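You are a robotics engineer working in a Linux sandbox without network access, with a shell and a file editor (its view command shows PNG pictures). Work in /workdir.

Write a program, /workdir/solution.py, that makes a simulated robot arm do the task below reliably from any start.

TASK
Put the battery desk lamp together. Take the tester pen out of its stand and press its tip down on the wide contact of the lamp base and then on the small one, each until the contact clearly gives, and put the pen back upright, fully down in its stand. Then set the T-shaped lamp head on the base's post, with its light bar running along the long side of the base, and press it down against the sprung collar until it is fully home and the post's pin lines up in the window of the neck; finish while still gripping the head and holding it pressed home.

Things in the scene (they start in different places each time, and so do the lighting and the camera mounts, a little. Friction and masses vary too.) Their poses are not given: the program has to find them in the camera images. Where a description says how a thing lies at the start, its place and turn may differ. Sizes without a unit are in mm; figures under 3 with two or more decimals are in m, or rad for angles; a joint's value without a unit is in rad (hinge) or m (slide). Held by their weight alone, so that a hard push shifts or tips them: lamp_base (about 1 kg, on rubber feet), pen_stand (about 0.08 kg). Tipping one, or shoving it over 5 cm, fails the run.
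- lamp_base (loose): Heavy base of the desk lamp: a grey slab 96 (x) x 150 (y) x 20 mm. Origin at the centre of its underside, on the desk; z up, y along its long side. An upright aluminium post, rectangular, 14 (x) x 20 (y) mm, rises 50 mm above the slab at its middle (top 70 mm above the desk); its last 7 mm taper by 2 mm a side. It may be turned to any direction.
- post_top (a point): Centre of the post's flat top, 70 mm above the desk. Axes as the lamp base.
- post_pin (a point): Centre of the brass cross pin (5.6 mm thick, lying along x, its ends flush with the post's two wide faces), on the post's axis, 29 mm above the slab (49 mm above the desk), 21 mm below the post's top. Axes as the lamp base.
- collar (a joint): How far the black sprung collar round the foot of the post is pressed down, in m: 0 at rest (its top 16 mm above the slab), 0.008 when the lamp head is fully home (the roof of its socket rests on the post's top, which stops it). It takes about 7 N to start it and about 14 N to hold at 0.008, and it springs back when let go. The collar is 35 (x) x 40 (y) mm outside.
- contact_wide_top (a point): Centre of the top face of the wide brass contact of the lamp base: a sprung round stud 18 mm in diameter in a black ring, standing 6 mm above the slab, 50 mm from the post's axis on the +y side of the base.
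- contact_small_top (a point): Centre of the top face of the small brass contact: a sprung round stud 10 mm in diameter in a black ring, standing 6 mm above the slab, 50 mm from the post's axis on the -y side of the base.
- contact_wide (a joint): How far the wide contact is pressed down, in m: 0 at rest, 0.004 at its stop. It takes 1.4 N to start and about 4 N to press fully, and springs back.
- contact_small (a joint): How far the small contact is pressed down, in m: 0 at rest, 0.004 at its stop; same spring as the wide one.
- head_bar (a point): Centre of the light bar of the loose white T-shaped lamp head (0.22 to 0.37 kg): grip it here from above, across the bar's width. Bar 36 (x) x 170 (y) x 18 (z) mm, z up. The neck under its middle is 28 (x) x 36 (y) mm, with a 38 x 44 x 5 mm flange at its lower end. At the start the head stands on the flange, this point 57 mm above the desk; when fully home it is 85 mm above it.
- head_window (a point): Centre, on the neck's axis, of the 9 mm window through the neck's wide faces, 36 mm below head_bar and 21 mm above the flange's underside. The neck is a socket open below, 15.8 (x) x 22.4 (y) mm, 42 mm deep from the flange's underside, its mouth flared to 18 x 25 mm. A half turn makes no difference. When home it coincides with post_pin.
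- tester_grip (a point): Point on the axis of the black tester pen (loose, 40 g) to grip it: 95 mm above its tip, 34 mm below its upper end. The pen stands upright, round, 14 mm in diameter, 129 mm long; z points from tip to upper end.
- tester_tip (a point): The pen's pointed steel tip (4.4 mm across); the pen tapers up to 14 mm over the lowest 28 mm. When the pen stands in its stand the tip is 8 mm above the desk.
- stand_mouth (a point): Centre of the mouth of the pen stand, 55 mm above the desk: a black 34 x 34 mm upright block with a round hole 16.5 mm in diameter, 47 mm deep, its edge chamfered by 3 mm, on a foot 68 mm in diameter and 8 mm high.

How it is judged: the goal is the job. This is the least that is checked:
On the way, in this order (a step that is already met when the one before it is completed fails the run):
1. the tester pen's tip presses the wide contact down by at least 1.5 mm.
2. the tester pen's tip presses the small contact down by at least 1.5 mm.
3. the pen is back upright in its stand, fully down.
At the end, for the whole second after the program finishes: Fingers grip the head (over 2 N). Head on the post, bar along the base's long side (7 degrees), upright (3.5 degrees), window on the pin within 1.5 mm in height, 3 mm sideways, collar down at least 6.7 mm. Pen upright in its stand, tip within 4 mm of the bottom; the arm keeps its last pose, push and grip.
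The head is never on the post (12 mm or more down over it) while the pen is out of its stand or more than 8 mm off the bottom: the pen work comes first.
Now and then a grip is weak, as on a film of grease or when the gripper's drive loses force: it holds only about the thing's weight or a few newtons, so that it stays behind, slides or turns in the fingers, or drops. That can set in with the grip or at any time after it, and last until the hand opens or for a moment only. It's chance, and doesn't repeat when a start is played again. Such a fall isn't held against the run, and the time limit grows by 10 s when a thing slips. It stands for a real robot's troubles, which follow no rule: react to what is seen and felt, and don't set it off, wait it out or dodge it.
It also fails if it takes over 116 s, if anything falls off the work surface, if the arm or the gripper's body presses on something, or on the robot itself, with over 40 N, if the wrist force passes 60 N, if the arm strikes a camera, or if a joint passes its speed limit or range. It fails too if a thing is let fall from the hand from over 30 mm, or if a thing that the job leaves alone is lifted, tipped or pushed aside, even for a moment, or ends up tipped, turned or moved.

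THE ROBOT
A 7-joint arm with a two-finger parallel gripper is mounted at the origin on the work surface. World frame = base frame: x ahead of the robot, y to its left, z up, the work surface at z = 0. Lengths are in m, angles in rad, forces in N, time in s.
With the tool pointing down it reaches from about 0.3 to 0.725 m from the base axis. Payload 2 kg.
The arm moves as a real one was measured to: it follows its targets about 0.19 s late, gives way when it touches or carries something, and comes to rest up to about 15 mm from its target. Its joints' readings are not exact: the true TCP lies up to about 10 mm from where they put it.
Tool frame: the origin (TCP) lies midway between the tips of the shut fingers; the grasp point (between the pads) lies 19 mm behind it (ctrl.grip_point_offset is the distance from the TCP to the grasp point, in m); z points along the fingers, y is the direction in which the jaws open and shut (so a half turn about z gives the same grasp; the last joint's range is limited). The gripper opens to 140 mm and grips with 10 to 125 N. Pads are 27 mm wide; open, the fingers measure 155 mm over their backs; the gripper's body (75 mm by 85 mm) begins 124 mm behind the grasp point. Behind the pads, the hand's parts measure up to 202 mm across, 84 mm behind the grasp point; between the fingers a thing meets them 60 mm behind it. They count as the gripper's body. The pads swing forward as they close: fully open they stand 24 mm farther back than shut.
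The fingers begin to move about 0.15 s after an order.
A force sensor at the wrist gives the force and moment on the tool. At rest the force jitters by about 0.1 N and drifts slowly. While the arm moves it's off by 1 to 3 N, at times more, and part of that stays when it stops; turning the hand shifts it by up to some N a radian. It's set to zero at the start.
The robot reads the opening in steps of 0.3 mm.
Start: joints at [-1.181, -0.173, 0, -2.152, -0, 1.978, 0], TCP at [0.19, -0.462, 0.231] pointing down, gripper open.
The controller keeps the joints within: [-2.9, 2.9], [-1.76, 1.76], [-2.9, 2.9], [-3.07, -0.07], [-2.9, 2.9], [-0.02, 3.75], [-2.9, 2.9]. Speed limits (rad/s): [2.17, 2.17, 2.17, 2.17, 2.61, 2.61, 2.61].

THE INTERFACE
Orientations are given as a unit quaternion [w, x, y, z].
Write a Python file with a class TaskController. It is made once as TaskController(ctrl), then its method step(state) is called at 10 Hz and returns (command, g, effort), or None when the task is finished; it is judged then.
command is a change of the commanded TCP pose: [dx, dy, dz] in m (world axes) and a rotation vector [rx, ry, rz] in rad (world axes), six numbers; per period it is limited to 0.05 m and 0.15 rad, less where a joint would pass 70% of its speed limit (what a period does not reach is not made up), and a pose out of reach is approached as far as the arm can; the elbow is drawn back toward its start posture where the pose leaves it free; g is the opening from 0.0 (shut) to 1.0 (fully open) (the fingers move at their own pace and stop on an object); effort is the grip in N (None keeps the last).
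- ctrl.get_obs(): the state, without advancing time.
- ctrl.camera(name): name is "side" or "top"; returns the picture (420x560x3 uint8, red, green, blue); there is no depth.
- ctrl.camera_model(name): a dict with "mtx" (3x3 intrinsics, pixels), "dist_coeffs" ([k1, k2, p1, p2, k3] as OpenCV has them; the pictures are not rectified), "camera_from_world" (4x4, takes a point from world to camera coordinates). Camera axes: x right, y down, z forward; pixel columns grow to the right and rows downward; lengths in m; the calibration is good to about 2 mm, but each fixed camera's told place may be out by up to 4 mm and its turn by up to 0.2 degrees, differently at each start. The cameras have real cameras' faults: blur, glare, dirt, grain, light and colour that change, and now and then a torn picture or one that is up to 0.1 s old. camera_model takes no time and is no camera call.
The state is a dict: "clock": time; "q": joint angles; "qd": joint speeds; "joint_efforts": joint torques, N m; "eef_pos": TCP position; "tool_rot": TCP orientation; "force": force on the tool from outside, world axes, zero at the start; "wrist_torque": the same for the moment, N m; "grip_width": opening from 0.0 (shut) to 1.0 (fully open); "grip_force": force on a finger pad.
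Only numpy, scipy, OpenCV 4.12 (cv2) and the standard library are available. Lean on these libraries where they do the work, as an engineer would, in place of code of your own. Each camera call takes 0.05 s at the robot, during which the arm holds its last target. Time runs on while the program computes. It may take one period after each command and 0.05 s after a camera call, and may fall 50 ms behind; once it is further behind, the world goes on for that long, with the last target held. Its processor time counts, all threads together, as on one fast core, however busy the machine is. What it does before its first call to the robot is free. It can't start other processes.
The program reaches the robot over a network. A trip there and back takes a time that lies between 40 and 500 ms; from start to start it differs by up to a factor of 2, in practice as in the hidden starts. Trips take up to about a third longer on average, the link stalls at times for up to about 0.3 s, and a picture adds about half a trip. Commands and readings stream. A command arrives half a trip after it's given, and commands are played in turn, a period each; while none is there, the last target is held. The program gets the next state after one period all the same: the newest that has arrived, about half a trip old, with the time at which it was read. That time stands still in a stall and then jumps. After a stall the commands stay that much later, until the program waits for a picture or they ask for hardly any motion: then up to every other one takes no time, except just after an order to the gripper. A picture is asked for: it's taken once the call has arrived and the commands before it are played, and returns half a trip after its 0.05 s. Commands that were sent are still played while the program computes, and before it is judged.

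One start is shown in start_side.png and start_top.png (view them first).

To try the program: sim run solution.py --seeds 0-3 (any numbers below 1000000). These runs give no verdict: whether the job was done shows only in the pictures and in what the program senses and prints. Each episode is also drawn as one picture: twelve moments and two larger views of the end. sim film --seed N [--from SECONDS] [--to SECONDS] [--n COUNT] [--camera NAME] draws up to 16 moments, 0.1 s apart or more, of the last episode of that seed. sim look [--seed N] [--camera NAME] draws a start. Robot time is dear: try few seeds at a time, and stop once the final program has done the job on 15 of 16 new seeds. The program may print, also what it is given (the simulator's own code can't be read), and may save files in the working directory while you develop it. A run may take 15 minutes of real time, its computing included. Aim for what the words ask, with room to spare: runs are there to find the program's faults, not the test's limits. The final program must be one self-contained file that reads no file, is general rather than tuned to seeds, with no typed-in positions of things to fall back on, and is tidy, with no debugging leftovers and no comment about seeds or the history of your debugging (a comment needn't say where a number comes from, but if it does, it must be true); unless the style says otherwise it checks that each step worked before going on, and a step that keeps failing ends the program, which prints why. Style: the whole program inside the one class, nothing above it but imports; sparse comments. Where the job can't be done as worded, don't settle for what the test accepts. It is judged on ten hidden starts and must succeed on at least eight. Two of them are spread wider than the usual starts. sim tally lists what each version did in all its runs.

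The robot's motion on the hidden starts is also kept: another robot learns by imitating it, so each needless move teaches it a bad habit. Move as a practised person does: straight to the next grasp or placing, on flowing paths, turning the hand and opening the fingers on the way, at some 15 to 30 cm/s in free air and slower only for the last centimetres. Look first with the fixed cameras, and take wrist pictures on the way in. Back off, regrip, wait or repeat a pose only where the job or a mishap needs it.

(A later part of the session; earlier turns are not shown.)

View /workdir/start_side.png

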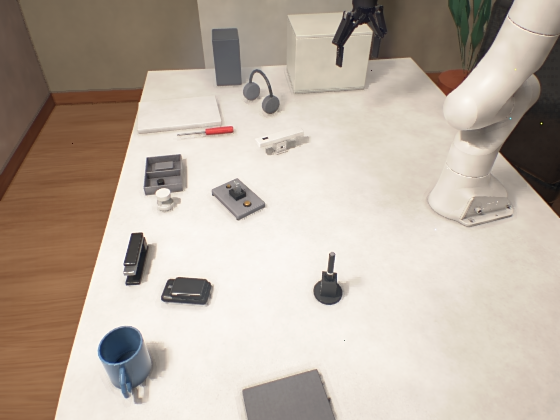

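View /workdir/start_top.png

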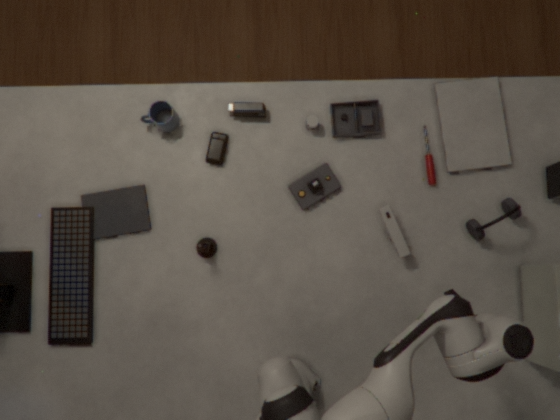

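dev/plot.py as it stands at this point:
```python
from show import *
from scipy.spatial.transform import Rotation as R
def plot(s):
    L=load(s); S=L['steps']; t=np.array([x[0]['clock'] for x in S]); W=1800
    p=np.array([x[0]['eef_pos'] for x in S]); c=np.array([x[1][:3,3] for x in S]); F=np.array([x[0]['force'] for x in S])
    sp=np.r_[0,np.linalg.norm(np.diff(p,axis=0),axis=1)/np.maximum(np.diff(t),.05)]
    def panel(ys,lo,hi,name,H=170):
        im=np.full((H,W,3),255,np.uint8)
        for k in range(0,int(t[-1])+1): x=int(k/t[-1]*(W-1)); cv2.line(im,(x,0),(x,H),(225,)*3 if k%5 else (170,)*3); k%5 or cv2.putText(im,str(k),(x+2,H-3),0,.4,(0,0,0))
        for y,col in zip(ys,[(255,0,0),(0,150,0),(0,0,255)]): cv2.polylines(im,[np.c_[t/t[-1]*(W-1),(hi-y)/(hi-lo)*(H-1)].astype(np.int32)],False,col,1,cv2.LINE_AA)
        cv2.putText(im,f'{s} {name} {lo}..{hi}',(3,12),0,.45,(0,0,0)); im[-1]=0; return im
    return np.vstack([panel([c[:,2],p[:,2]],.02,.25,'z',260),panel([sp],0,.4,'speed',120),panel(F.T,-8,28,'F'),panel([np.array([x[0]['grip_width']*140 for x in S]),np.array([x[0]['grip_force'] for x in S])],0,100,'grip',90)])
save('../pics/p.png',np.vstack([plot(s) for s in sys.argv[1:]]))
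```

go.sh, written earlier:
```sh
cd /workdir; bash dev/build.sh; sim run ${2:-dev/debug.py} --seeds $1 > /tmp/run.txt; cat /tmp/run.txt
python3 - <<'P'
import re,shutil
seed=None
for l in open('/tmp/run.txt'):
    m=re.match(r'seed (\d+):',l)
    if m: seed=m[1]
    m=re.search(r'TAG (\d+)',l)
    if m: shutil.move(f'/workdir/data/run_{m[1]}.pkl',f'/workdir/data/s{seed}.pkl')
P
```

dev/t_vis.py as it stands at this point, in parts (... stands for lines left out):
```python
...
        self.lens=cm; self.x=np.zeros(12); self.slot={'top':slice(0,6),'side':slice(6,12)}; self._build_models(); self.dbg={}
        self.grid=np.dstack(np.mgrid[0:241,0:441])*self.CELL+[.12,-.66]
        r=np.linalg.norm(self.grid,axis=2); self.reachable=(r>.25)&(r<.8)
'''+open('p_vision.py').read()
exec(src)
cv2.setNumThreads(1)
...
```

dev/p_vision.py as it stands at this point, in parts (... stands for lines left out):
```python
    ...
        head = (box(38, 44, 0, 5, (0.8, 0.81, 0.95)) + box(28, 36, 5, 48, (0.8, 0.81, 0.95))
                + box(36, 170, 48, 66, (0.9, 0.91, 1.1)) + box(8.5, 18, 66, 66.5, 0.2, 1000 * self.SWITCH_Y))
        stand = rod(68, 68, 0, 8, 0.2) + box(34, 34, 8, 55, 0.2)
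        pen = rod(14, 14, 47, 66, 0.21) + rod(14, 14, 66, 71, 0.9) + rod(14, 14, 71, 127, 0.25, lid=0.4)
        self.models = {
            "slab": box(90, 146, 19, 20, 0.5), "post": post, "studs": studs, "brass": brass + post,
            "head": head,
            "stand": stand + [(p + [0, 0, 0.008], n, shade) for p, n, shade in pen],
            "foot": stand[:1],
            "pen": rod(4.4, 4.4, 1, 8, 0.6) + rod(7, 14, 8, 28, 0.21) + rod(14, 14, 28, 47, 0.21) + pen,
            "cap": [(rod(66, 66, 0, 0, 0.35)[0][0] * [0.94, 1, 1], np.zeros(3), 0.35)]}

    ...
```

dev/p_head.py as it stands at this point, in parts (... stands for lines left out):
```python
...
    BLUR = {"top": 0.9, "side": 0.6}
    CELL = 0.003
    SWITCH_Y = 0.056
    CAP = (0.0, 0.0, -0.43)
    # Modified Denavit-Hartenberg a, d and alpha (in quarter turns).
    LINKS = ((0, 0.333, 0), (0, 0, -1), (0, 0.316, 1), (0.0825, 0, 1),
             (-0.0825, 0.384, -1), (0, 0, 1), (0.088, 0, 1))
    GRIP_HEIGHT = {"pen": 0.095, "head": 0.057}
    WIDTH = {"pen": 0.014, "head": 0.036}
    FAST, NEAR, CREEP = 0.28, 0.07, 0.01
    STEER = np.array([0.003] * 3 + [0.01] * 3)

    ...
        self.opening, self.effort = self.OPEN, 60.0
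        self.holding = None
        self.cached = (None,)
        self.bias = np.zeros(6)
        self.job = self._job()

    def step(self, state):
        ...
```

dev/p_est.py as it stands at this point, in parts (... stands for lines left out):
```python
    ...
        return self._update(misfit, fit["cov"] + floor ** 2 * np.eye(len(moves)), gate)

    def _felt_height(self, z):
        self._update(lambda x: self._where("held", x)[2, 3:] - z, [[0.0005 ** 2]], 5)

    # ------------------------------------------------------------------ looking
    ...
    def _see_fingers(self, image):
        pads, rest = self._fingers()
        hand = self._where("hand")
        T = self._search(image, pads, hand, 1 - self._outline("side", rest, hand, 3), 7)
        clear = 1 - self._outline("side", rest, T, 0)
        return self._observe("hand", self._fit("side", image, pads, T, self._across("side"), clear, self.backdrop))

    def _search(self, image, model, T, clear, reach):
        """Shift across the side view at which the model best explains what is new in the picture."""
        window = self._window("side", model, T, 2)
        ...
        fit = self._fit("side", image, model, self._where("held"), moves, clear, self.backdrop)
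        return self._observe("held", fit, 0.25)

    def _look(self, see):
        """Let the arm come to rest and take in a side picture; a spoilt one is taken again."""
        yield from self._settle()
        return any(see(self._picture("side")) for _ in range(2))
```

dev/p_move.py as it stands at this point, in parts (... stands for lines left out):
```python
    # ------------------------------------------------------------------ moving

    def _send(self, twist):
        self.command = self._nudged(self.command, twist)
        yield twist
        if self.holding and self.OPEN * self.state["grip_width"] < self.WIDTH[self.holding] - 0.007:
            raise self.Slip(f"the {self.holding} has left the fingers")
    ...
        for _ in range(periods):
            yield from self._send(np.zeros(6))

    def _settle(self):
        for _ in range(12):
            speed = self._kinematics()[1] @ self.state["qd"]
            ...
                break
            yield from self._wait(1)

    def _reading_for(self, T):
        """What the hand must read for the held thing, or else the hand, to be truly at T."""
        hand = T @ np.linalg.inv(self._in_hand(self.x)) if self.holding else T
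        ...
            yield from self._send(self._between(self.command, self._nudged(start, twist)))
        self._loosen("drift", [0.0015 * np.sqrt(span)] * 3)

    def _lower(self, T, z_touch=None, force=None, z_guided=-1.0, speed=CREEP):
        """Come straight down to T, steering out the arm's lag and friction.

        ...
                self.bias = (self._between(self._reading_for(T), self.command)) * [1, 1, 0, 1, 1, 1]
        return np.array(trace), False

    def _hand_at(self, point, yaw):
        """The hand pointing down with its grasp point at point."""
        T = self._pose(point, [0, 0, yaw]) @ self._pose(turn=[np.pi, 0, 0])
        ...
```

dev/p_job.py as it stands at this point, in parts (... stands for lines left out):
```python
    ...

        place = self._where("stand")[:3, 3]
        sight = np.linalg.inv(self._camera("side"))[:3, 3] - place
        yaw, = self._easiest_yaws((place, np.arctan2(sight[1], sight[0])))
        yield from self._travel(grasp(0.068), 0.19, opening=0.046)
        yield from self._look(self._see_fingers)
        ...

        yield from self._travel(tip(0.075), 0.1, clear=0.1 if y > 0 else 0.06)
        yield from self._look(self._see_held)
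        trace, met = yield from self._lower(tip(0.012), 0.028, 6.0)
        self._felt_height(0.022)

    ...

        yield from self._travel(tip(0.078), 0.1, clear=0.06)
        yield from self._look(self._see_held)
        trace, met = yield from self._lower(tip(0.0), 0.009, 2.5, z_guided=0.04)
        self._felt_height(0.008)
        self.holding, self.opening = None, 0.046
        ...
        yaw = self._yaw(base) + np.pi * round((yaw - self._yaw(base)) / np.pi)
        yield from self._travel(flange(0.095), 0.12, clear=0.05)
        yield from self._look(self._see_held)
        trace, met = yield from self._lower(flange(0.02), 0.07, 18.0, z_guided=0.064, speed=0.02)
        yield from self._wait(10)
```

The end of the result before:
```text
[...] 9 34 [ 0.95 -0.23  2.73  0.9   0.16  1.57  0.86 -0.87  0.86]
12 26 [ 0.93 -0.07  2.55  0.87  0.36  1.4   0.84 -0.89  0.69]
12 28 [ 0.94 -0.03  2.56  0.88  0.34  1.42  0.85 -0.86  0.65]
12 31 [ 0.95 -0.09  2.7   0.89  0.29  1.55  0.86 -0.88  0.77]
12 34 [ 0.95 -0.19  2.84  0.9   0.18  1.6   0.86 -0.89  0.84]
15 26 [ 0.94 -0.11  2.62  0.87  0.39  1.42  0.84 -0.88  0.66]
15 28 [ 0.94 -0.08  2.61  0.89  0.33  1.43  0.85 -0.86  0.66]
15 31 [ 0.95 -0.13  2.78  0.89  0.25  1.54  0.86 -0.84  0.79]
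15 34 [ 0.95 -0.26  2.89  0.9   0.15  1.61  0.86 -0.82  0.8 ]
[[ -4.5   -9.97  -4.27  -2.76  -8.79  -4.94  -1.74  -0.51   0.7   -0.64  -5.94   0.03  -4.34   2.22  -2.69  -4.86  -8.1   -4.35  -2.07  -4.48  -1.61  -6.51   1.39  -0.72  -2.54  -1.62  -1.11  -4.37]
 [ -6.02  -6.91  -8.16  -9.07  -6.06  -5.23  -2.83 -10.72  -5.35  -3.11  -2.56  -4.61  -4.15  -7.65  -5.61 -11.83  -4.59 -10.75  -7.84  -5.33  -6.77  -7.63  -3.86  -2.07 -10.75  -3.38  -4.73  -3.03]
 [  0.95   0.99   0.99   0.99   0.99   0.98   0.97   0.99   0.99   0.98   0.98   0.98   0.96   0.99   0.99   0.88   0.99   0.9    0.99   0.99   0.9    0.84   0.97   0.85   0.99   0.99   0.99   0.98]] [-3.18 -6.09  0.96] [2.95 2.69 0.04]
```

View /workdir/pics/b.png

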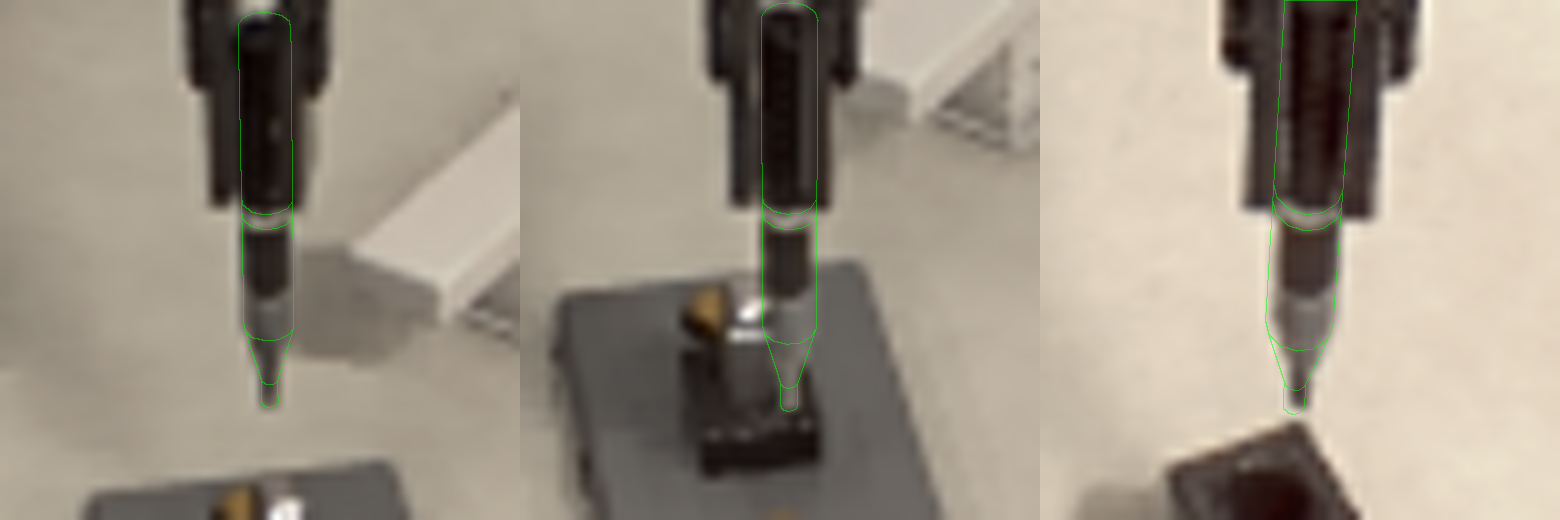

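```bash
cd /workdir/dev; python3 - <<'E'
def edit(f,*pairs):
    s=open(f).read()
    for a,b in pairs:
        if isinstance(a,tuple):
            i=s.index(a[0]); j=s.index(a[1],i); s=s[:i]+b+s[j:]
        else:
            assert a in s,a; s=s.replace(a,b)
    open(f,'w').write(s)
open('ed.py','w').write('''def edit(f,*pairs):
    s=open(f).read()
    for a,b in pairs:
        if isinstance(a,tuple):
            i=s.index(a[0]); j=s.index(a[1],i) if a[1] else len(s); s=s[:i]+b+s[j:]
        else:
            assert a in s,a; s=s.replace(a,b)
    open(f,'w').write(s)
''')
edit('p_vision.py',('rod(4.4, 4.4, 1, 8, 0.6) + rod(7, 14, 8, 28, 0.21) + rod(14, 14, 28, 47, 0.21) + pen,','(rod(4.4, 4.4, 1, 11, 0.4) + rod(5, 14, 11, 28, 0.5) + rod(14, 14, 28, 40, 0.5)\n                    + rod(13, 13, 40, 47, 0.21) + pen),'),('pen = rod(14, 14, 47, 66','pen = rod(13, 13, 47, 66'))
edit('p_head.py',("CAP = (0.0, 0.0, -0.43)","CAP = (-0.002, -0.005, -0.43)"),("FAST, NEAR, CREEP = 0.28, 0.07, 0.01","FAST, NEAR = 0.28, 0.09\n    STIFFNESS = 750.0"),('{"pen": 0.014, "head": 0.036}','{"pen": 0.012, "head": 0.034}'),("        self.bias = np.zeros(6)\n","        self.bias, self.velocity = np.zeros(6), np.zeros(6)\n"))
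edit('p_est.py',(("    def _search(","    def _look("),'''    def _search(self, image, model, poses, clear, reach):
        """The pose, shifted across the side view, at which the model best explains what is new in the picture."""
        found = []
        for T in poses:
            window = self._window("side", model, T, 2)
            shades = np.array([(0, 0)] + [(s, 1) for s in self._shades(model)])
            drawn = self._paint("side", model, T, window, self.BLUR["side"], shades, 2)
            cover = drawn[..., 1] * clear[window[2]]
            size, centre = tuple(window[1] + 2 * reach), tuple(window[0] + (window[1] - 1) / 2)
            now, then = (cv2.getRectSubPix(a.mean(2), size, centre) for a in (image, self.backdrop))
            then *= np.median(now / (then + 1))
            look = drawn[..., 0] / (drawn[..., 1] + 1e-6) * np.percentile(then, 75)
            cost = (cv2.matchTemplate(now ** 2 - (now - then) ** 2, cover, cv2.TM_CCORR)
                    - 2 * cv2.matchTemplate(now, cover * look, cv2.TM_CCORR))
            least, _, at, _ = cv2.minMaxLoc(cost)
            found.append((least, self._shift("side", T, np.array(at) - reach, level=False)))
        return min(found, key=lambda f: f[0])[1]

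    def _see_held(self, image):
        """Fit the thing in the fingers; it may have slid along them or turned about the jaws' axis."""
        model, hand = self.models[self.holding], self._where("hand")
        clear = 1 - self._outline("side", sum(self._fingers(), []), hand, 0)
        fit = self._fit("side", image, model, self._where("held"), self._across("side"), clear, self.backdrop)
        return self._observe("held", fit, 0.25)

'''),("T = self._search(image, pads, hand,","T = self._search(image, pads, [hand],"),
("        yield from self._settle()\n","        yield from self._wait(2)\n"),
("        self._update(lambda x: self._where(\"held\", x)[2, 3:] - z, [[0.0005 ** 2]], 5)","        return self._update(lambda x: self._where(\"held\", x)[2, 3:] - z, [[0.0005 ** 2]], 5)"))
edit('p_move.py',(("    def _settle","    def _reading_for"),""),
("        self.command = self._nudged(self.command, twist)\n","        self.command, self.velocity = self._nudged(self.command, twist), twist\n"),
(("    def _lower","    def _hand_at"),'''    def _lower(self, T, touch=None, force=6.0, peak=None, guided=-1.0):
        """Come straight down to T, steering out the arm's friction.

        From the height touch on, creep until force is felt; the commands then under way press on
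        towards peak. Below the height guided the thing is led by what it is in, and sideways
        forces are eased. Returns the heights and upward forces on the way, and whether force was met.
        """
        thing = "held" if self.holding else "hand"
        sent = [np.zeros(6)] * self.delay
        rest, trace, rate, waited = [self.state["force"]], [], 0.0, 0
        gap = self._where(thing)[2, 3] - (T[2, 3] - 0.002 if touch is None else touch)
        for _ in range(100):
            error = self._between(self._kinematics()[0], self._reading_for(T))
            z = self._where(thing)[2, 3]
            self.unloaded = np.median(rest[-8:], axis=0)
            felt = self.state["force"] - self.unloaded
            free = touch is None or z > touch + 0.003
            if free and felt[2] < 1.5:
                rest.append(self.state["force"])
            trace.append((z, felt[2]))
            if felt[2] > (6.0 if free else force(z) if callable(force) else force):
                return np.array(trace), True
            lined_up = np.linalg.norm(error[:2]) < 0.002 or waited > 8
            if (error[2] > 0) if touch is not None else (gap <= 0 and lined_up and (error[2] > -0.004 or waited > 8)):
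                break
            twist = np.clip(0.4 * (error - np.sum(sent[-self.delay:], axis=0)), -self.STEER, self.STEER)
            if z < guided:
                twist = self._ease(felt)
            creep = 0.0 if touch is None else (peak - felt[2]) / (self.STIFFNESS * 1.3 * self.delay * self.DT)
            if z > guided:
                creep = min(creep, 0.022) * (lined_up or gap > 0.002 or gap < -0.003)
            waited += gap <= 0.002
            rate = min(max(creep, np.sqrt(2 * 0.15 * max(gap, 0))), max(creep, gap / self.DT), self.NEAR, rate + 0.035)
            twist[2] = -rate * self.DT
            gap += twist[2] - 1e-9
            sent.append(twist)
            yield from self._send(twist)
            if z > guided and felt[2] < 1:
                self.bias = self._between(self._reading_for(T), self.command) * [0.7, 0.3, 0, 0.5, 0.7, 0]
        return np.array(trace), False

    @staticmethod
    def _ease(felt):
        """A small step that gives way to a sideways force."""
        return np.r_[np.clip(0.00012 * (felt[:2] - np.clip(felt[:2], -2, 2)), -0.0008, 0.0008), np.zeros(4)]

'''))
edit('p_job.py',("yield from self._lower(tip(0.012), 0.028, 6.0)","yield from self._lower(tip(0.015), 0.029, 5.2, 10.0)"),
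("self._lower(tip(0.0), 0.009, 2.5, z_guided=0.04)","self._lower(tip(0.0), 0.01, 2.5, 8.0, guided=0.04)"),
("self._lower(flange(0.02), 0.07, 18.0, z_guided=0.064, speed=0.02)","self._lower(flange(0.02), 0.072, lambda z: 7.0 if z > 0.042 else 18.0, 24.0, guided=0.064)"),
("np.arctan2(sight[1], sight[0])))","np.arctan2(sight[1], sight[0]) + 0.5))"))
E
bash go.sh 1-4; python3 show.py 1 2 3 4; python3 plot.py 1 2 3
```

View /workdir/pics/a.png

View /workdir/pics/p.png

```text
seed 1: ran (37.56 s, 1.26 s of it while the program computed)
  peaks (forces smoothed over 0.04 s; joint_speed as a share of its limit): {'wrist_N': 17.23, 'joint_speed': 0.52}
  printed:
    TAG 25273
seed 2: ran (37.59 s, 0.82 s of it while the program computed)
  peaks (forces smoothed over 0.04 s; joint_speed as a share of its limit): {'wrist_N': 22.04, 'joint_speed': 0.36}
  printed:
    TAG 768534
seed 3: ran (35.04 s, 1.05 s of it while the program computed)
  peaks (forces smoothed over 0.04 s; joint_speed as a share of its limit): {'wrist_N': 20.53, 'joint_speed': 0.31}
  printed:
    TAG 615760
seed 4: ran (33.51 s, 0.97 s of it while the program computed)
  peaks (forces smoothed over 0.04 s; joint_speed as a share of its limit): {'wrist_N': 7.59, 'joint_speed': 0.36}
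  printed:
    Traceback (most recent call last):
      File "/workdir/dev/debug.py", line 784, in step
        try: r=super().step(st)
               ~~~~~~~~~~~~^^^^
      File "/workdir/dev/debug.py", line 65, in step
        return next(self.job), self.opening / self.OPEN, self.effort
               ~~~~^^^^^^^^^^
      File "/workdir/dev/debug.py", line 82, in _job
        yield from self._seat_head()
      File "/workdir/dev/debug.py", line 165, in _seat_head
        yield from self._travel(flange(0.095), 0.12, clear=0.05)
      File "/workdir/dev/debug.py", line 215, in _travel
        yield from self._send(self._between(self.command, self._nudged(start, twist)))
      File "/workdir/dev/debug.py", line 176, in _send
        raise self.Slip(f"the {self.holding} has left the fingers")
    program.TaskController.Slip: the head has left the fingers
    
    TAG 445724
seed 1 drawn, picture: /workdir/pics/film_34_1.png
seed 2 drawn, picture: /workdir/pics/film_34_2.png
seed 3 drawn, picture: /workdir/pics/film_34_3.png
seed 4 drawn, picture: /workdir/pics/film_34_4.png
4 run
== seed 1
0.5 obs cap top True m 0.99 r_mm [ 0.15 -4.85] sig 1.12 sd [0.28 0.22]
5.4 obs hand side True m 0.92 r_mm [-6.48  9.51] sig 3.87 sd [0.54 1.75]
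5.8 obs cap top True m 0.99 r_mm [-4.87 -1.38] sig 1.45 sd [0.28 0.33]
7.2 lower 1.4s False err [-0.47 -0.95 -1.66 -4.06 -5.68 -0.84] bias [  2.95   0.27   0.    -3.45 -11.51  -0.  ] 
       151.8:0.0 151.8:-0.4 151.8:-0.5 151.8:-0.0 151.5:0.6 149.2:0.3 143.7:0.6 135.6:0.1 127.0:-0.5 116.5:0.4 107.1:-0.9 98.9:-0.7 92.4:-0.5 88.2:-0.1 85.9:-0.2
7.7 grip pen 12.17 58.23 [ 2.85 -2.18 -0.24  0.  ] held [-3.64  0.02 -0.76 -0.15 -0.34  0.  ]
10.3 obs held side True m 0.89 r_mm [ 7.06 -2.4 ] sig 3.35 sd [0.82 3.09]
13.1 lower 2.8s True err [-2.28  0.36 -7.49  0.75  4.77  0.09] bias [  0.98   1.38   0.     8.86 -13.47   0.  ] 
       29.9:-0.2 29.8:0.0 29.6:0.2 29.4:-0.1 29.1:-0.0 28.8:-0.2 28.3:0.2 27.8:-0.1 27.0:0.2 26.0:1.8 25.3:2.4 24.4:3.2 23.4:3.4 22.6:4.9 22.6:5.0 22.5:6.2
13.1 felt 22.00 [0.5] 0.53
15.1 obs held side True m 0.80 r_mm [ 0.44 -2.33] sig 1.00 sd [0.94 2.2 ]
17.3 lower 2.3s True err [-2.55 -0.66 -7.21 -0.9   3.63  0.43] bias [  4.07  -0.89   0.    -9.65 -10.38  -0.  ] 
       53.2:-0.6 44.6:-0.4 36.9:-0.5 32.3:-0.6 30.3:-0.0 30.1:0.6 30.2:0.5 29.8:0.0 28.3:0.3 26.3:1.6 25.3:2.1 24.8:2.6 24.1:3.4 23.2:3.9 22.4:4.9 22.2:6.0
17.3 felt 22.00 [0.21] 0.26
19.4 obs held side True m 0.91 r_mm [ 1.76 -0.38] sig 1.17 sd [0.93 3.16]
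21.2 lower 1.8s True err [ 2.6   1.26 -7.46  0.96  0.23  0.87] bias [  1.24  -0.72   0.    -7.2  -13.68  -0.  ] 
       72.8:0.3 71.0:0.4 66.4:0.2 59.6:0.2 52.2:0.0 44.9:-0.2 37.4:0.0 29.8:-0.7 23.1:-0.0 17.8:-0.6 14.7:-0.2 12.7:-0.1 11.5:-0.3 10.4:0.2 9.0:-0.2 7.5:5.1
21.2 felt 8.00 [-0.54] 0.63
25.4 obs hand side False m 0.97 r_mm [ -1.66 -12.8 ] sig 4.98 sd [0.59 0.74]
25.8 obs hand side False m 0.98 r_mm [  0.3  -11.68] sig 4.56 sd [0.49 0.74]
26.9 lower 1.1s False err [-1.02  0.87 -1.32  0.05 -3.62  1.27] bias [  4.12  -0.79   0.     0.27 -11.22   0.  ] 
       85.9:0.0 85.9:0.0 85.9:0.4 85.9:0.3 85.5:0.1 83.2:0.4 77.3:0.4 69.0:-0.2 59.6:-0.4 50.8:0.0 44.0:-0.6 39.5:-0.3
27.4 grip head 34.24 61.06 [ 3.22 -2.38  0.02  0.  ] held [-3.69 -0.01 -0.01  0.04  0.27  0.  ]
30.5 obs held side True m 0.74 r_mm [-3.45 -4.09] sig 3.03 sd [0.7  0.67]
34.6 lower 4.1s False err [-2.4  -0.3   0.63  3.46  5.68 -0.71] bias [  7.67  -1.06   0.   -10.44 -15.42  -0.  ] 
       50.3:0.7 45.8:0.7 40.0:0.9 35.1:6.5 34.6:7.8 34.4:8.5 33.4:9.5 31.9:9.9 30.4:11.2 29.1:12.2 27.8:13.2 26.3:13.1 24.4:13.8 22.6:13.9 20.9:14.6 19.4:15.3
== seed 2
0.4 obs cap top True m 0.99 r_mm [-5.97 -3.49] sig 1.36 sd [0.32 0.27]
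5.3 obs hand side True m 0.95 r_mm [-0.39 -2.1 ] sig 0.72 sd [0.35 0.79]
5.7 obs cap top True m 0.92 r_mm [-6.72  2.81] sig 1.91 sd [0.76 0.92]
7.0 lower 1.3s False err [ 1.07 -0.85 -1.06 -0.11 -8.28 -0.12] bias [  3.22   0.73   0.    -1.73 -14.04  -0.  ] 
       147.6:0.0 147.6:-0.0 147.6:0.1 147.6:-0.2 146.8:0.2 143.6:0.1 137.2:0.1 128.2:-0.1 118.0:-0.3 108.0:-0.7 99.3:-0.9 92.5:-0.5 87.7:-0.2 85.3:-0.2
7.5 grip pen 11.89 58.25 [ 1.54  0.05 -0.69  0.  ] held [-0.78  0.02 -1.33 -0.14 -0.58  0.  ]
10.9 obs held side True m 0.95 r_mm [ 2.07 -2.84] sig 1.64 sd [0.57 0.78]
13.1 lower 2.2s True err [-1.91 -0.63 -6.96 -4.34  2.95  1.72] bias [  2.73   1.3    0.     8.72 -11.29   0.  ] 
       48.7:-0.7 41.3:-0.8 35.8:-0.1 32.5:-0.5 31.6:-0.0 31.8:-0.4 31.8:-0.3 30.9:0.3 29.1:-0.1 26.9:-0.1 25.3:1.4 24.7:2.2 24.0:3.0 23.0:3.8 22.2:4.1 22.0:5.5
13.1 felt 22.00 [-0.03] 0.03
14.9 obs held side True m 0.96 r_mm [ 1.28 -0.99] sig 1.22 sd [0.47 0.7 ]
17.9 lower 3.0s True err [-0.51 -0.1  -6.64 -0.43  3.59  0.44] bias [  5.43  -0.84   0.    -9.7  -10.72  -0.  ] 
       34.1:-0.1 34.1:-0.1 34.0:0.1 34.0:0.1 33.9:-0.1 32.8:0.3 31.2:-0.1 29.8:-0.2 28.6:0.0 27.1:0.2 25.5:1.2 24.6:2.0 24.1:2.5 23.4:2.9 22.5:3.5 21.6:6.7
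17.9 felt 22.00 [-0.36] 0.45
20.9 obs held side True m 0.64 r_mm [-0.65  1.65] sig 0.86 sd [0.97 1.35]
22.6 lower 1.7s True err [ 0.03  0.56 -7.76  2.73 -2.68  0.23] bias [  2.85   0.14   0.    -3.22 -13.39  -0.  ] 
       78.4:0.1 78.2:0.2 76.7:1.2 72.1:0.6 64.4:0.2 54.9:-0.2 50.9:1.8 41.6:0.2 31.5:-0.0 20.9:-0.3 14.0:-0.1 10.1:-0.5 8.2:-0.2 7.8:2.3 7.8:2.1 7.8:3.6
22.6 felt 8.00 [-0.25] 0.23
26.7 obs hand side True m 0.92 r_mm [0.3  5.54] sig 1.66 sd [0.7  2.68]
27.8 lower 1.1s False err [-1.12  0.92 -1.29  2.34 -6.2  -3.02] bias [  4.34   0.48   0.     2.96 -13.41  -0.  ] 
       86.9:0.0 87.0:-0.2 87.0:-0.1 87.0:-0.3 86.2:0.4 82.8:-0.1 76.2:0.4 67.2:0.2 57.6:-0.5 49.3:-0.6 43.1:-0.3 39.5:-0.4
28.3 grip head 33.68 61.59 [ 3.83 -0.92  1.1   0.  ] held [ 2.22  0.04  1.29 -0.25 -0.18  0.  ]
30.7 obs held side True m 0.81 r_mm [ 2.28 -0.16] sig 1.17 sd [0.71 0.62]
34.6 lower 3.9s True err [ 0.14  1.76 -7.35  8.99  0.07 -2.65] bias [  6.39  -0.71   0.    -5.57 -12.64   0.  ] 
       58.2:0.7 55.6:0.4 51.1:0.5 46.4:0.5 40.7:0.4 35.6:6.3 34.7:8.4 34.6:8.9 33.7:9.2 32.2:10.3 30.8:11.6 29.5:12.2 28.3:13.3 27.4:16.3 27.4:17.2 27.4:19.0
== seed 3
0.5 obs cap top True m 0.99 r_mm [-0.84 -0.31] sig 0.18 sd [0.3  0.23]
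5.5 obs hand side True m 0.92 r_mm [-7.12 -1.5 ] sig 1.86 sd [0.48 1.69]
5.9 obs cap top True m 0.97 r_mm [-6.28  2.96] sig 1.81 sd [0.52 0.5 ]
7.2 lower 1.3s False err [ 1.71 -0.92 -1.61 -2.84 -9.26 -0.32] bias [  3.45   0.2    0.    -4.62 -14.    -0.  ] 
       145.8:0.0 145.8:-0.1 145.8:-0.1 145.8:0.2 145.6:0.4 143.7:0.2 138.5:0.7 130.1:1.1 119.9:-0.2 109.6:-0.7 100.5:-1.0 94.4:-0.7 88.4:-0.6 85.8:-0.2
7.7 grip pen 11.89 58.26 [ 1.8  -0.95 -0.26 -0.  ] held [-1.97  0.01 -0.69 -0.12 -0.27  0.  ]
10.0 obs held side True m 0.93 r_mm [4.36 0.62] sig 2.27 sd [0.65 1.88]
12.4 lower 2.4s True err [-1.1  -0.32 -7.34 -0.51  3.6  -1.79] bias [ 2.94  1.55  0.    8.01 -9.34  0.  ] 
       38.8:-0.3 34.4:-0.3 31.5:-0.5 30.2:-0.1 29.9:-0.5 29.9:-0.1 30.0:-0.2 30.0:0.1 29.7:0.3 28.6:-0.1 26.7:0.4 25.1:2.0 24.5:2.6 24.0:3.2 23.2:3.5 22.3:6.4
12.4 felt 22.00 [0.34] 0.41
14.5 obs held side True m 0.94 r_mm [-0.03 -0.22] sig 0.11 sd [0.58 1.64]
16.4 lower 1.9s True err [-1.78  0.46 -7.24  0.03  3.42  0.07] bias [  2.98   1.32   0.     9.01 -10.68   0.  ] 
       70.7:0.3 67.8:0.5 62.0:0.5 54.0:0.8 45.4:-0.4 38.0:-0.6 33.0:-0.6 30.2:-0.7 28.7:-0.1 27.2:-0.2 25.8:1.3 25.0:2.0 24.2:2.2 23.4:3.0 22.7:4.0 22.2:5.9
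16.4 felt 22.00 [0.24] 0.31
18.8 obs held side True m 0.55 r_mm [ 0.44 -1.07] sig 0.44 sd [1.05 2.45]
19.6 lower 0.8s True err [ -0.74  -1.07 -53.81  -5.     3.25  -0.06] bias [  2.92  -0.17   0.    -4.2  -12.23  -0.  ] 
       77.2:0.0 77.2:0.1 77.2:-0.0 77.2:0.0 76.7:0.3 73.4:0.8 66.0:0.4 58.3:0.2 53.8:9.4
19.6 felt 8.00 [45.8] 47.82
23.8 obs hand side True m 0.95 r_mm [ 0.32 -1.43] sig 0.51 sd [0.74 1.33]
25.4 lower 1.6s False err [-3.73  0.74  1.04 -5.38  4.05  2.68] bias [ 0.87 -0.84  0.   -7.37 -4.62 -0.  ] 
       84.7:-0.1 84.6:-0.1 84.6:0.1 84.1:0.0 81.6:0.2 75.8:0.7 68.1:0.5 57.8:-0.3 49.3:-0.6 42.9:-1.0 39.3:-0.5 38.0:-0.1 37.8:-0.4 37.7:0.0 37.5:0.5 37.2:0.3
25.9 grip head 33.96 61.16 [ 2.67 -0.88 -1.78 -0.  ] held [ 1.8   0.03 -1.38 -0.16  0.06  0.  ]
29.0 obs held side True m 0.57 r_mm [2.24 0.19] sig 1.04 sd [0.95 1.07]
32.0 lower 3.0s True err [ 2.18 -0.41 -7.3   6.93  2.21 -3.06] bias [  4.03  -0.78   0.    -5.81 -14.15   0.  ] 
       63.4:0.1 61.1:0.3 59.0:0.1 57.0:1.0 53.8:0.6 50.4:0.4 44.5:0.4 39.7:0.1 34.7:6.3 34.2:7.7 34.0:8.5 32.7:9.6 31.0:10.8 29.4:11.8 28.0:13.0 27.3:18.1
== seed 4
0.7 obs cap top True m 0.98 r_mm [ 0.65 -2.56] sig 0.63 sd [0.41 0.37]
6.2 obs hand side True m 0.93 r_mm [-9.38 -0.82] sig 2.41 sd [0.51 1.02]
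6.6 obs cap top True m 0.99 r_mm [-7.21  5.03] sig 2.25 sd [0.28 0.29]
7.9 lower 1.3s False err [  1.84   0.17  -3.5    3.64 -10.19   2.73] bias [ 1.1   1.74  0.    6.63 -6.03 -0.  ] 
       143.8:0.0 143.8:-0.1 143.8:-0.1 143.8:-0.2 143.5:0.2 142.5:0.2 139.9:0.4 134.0:0.8 126.2:-0.1 115.6:0.3 106.5:-0.0 97.3:-0.4 91.5:-0.5 87.7:-0.7
8.5 grip pen 11.89 58.27 [ 1.51  1.58 -0.58 -0.  ] held [ 0.25  0.02 -1.45 -0.19 -0.44  0.  ]
11.4 obs held side True m 0.94 r_mm [ 3.58 -1.01] sig 1.64 sd [0.59 2.29]
13.5 lower 2.1s True err [-2.92 -0.23 -7.47  1.84  2.07 -1.94] bias [ 2.04  1.68  0.    9.73 -8.24  0.  ] 
       65.1:0.3 58.9:0.3 50.7:-0.5 42.6:-0.1 37.0:-0.6 31.9:-0.6 30.5:-0.1 29.8:-0.1 28.4:-0.0 26.8:0.9 25.6:2.0 25.0:2.5 24.4:2.8 23.6:3.3 22.9:3.6 22.5:5.9
13.5 felt 22.00 [0.48] 0.47
15.5 obs held side True m 0.90 r_mm [ 1.58 -2.05] sig 1.48 sd [0.81 2.06]
18.8 lower 3.3s True err [ 0.56  0.16 -6.9  -0.14  2.69  0.29] bias [  5.42  -0.45   0.    -8.45 -12.84  -0.  ] 
       34.2:0.2 34.0:-0.1 33.7:-0.2 32.9:-0.2 31.4:0.2 29.7:0.1 27.8:-0.3 25.9:1.4 25.0:1.9 24.9:1.9 24.5:2.1 23.6:3.1 22.7:3.4 22.1:4.0 21.9:4.8 21.9:5.3
18.8 felt 22.00 [-0.1] 0.13
21.2 obs held side False m 0.35 r_mm [0.] sig 0.00 sd [1.28 3.37]
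21.7 obs held side False m 0.35 r_mm [0.] sig 0.00 sd [1.3  3.05]
23.5 lower 1.8s True err [-0.29  1.31 -7.75  4.1  -0.02 -0.17] bias [  3.18  -0.08   0.    -4.53 -14.07  -0.  ] 
       76.4:0.1 76.4:0.1 75.2:0.4 69.9:-0.1 61.8:-0.3 51.2:-0.5 41.2:-0.6 32.1:-0.3 25.1:0.5 18.3:-0.2 14.0:-0.1 11.1:-0.2 9.7:0.1 8.9:0.4 8.1:0.3 7.8:2.8
23.5 felt 8.00 [-0.24] 0.26
28.1 obs hand side True m 0.95 r_mm [ 1.09 -3.15] sig 1.34 sd [0.63 0.99]
29.7 lower 1.6s False err [-4.42 -0.46  0.36 -8.39  5.45  3.64] bias [ 1.53 -0.45  0.   -2.46 -7.83  0.  ] 
       84.1:0.1 84.0:-0.0 84.0:-0.4 84.0:0.2 83.2:0.6 79.7:1.0 72.4:0.2 64.1:0.3 54.8:-0.7 47.0:-0.2 41.5:-0.4 38.9:-0.5 38.2:0.2 38.1:-0.1 38.1:0.1 37.8:0.1
30.3 grip head 33.68 62.26 [ 4.84 -0.24 -0.19 -0.  ] held [-4.71  0.01 -0.51 -0.07 -0.13  0.  ]
31.3 Traceback (most recent call last):
  File "/workdir/dev/debug.py", line 784, in step
    try: r=super().step(st)
           ~~~~~~~~~~~~^^^^
  File "/workdir/dev/debug.py", line 65, in step
    return next(self.job), self.opening / self.OPEN, self.effort
           ~~~~^^^^^^^^^^
  File "/workdir/dev/debug.py", line 82, in _job
    yield from self._seat_head()
  File "/workdir/dev/debug.py", line 165, in _seat_head
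    yield from self._travel(flange(0.095), 0.12, clear=0.05)
  File "/workdir/dev/debug.py", line 215, in _travel
    yield from self._send(self._between(self.command, self._nudged(start, twist)))
  File "/workdir/dev/debug.py", line 176, in _send
    raise self.Slip(f"the {self.holding} has left the fingers")
program.TaskController.Slip: the head has left the fingers
```

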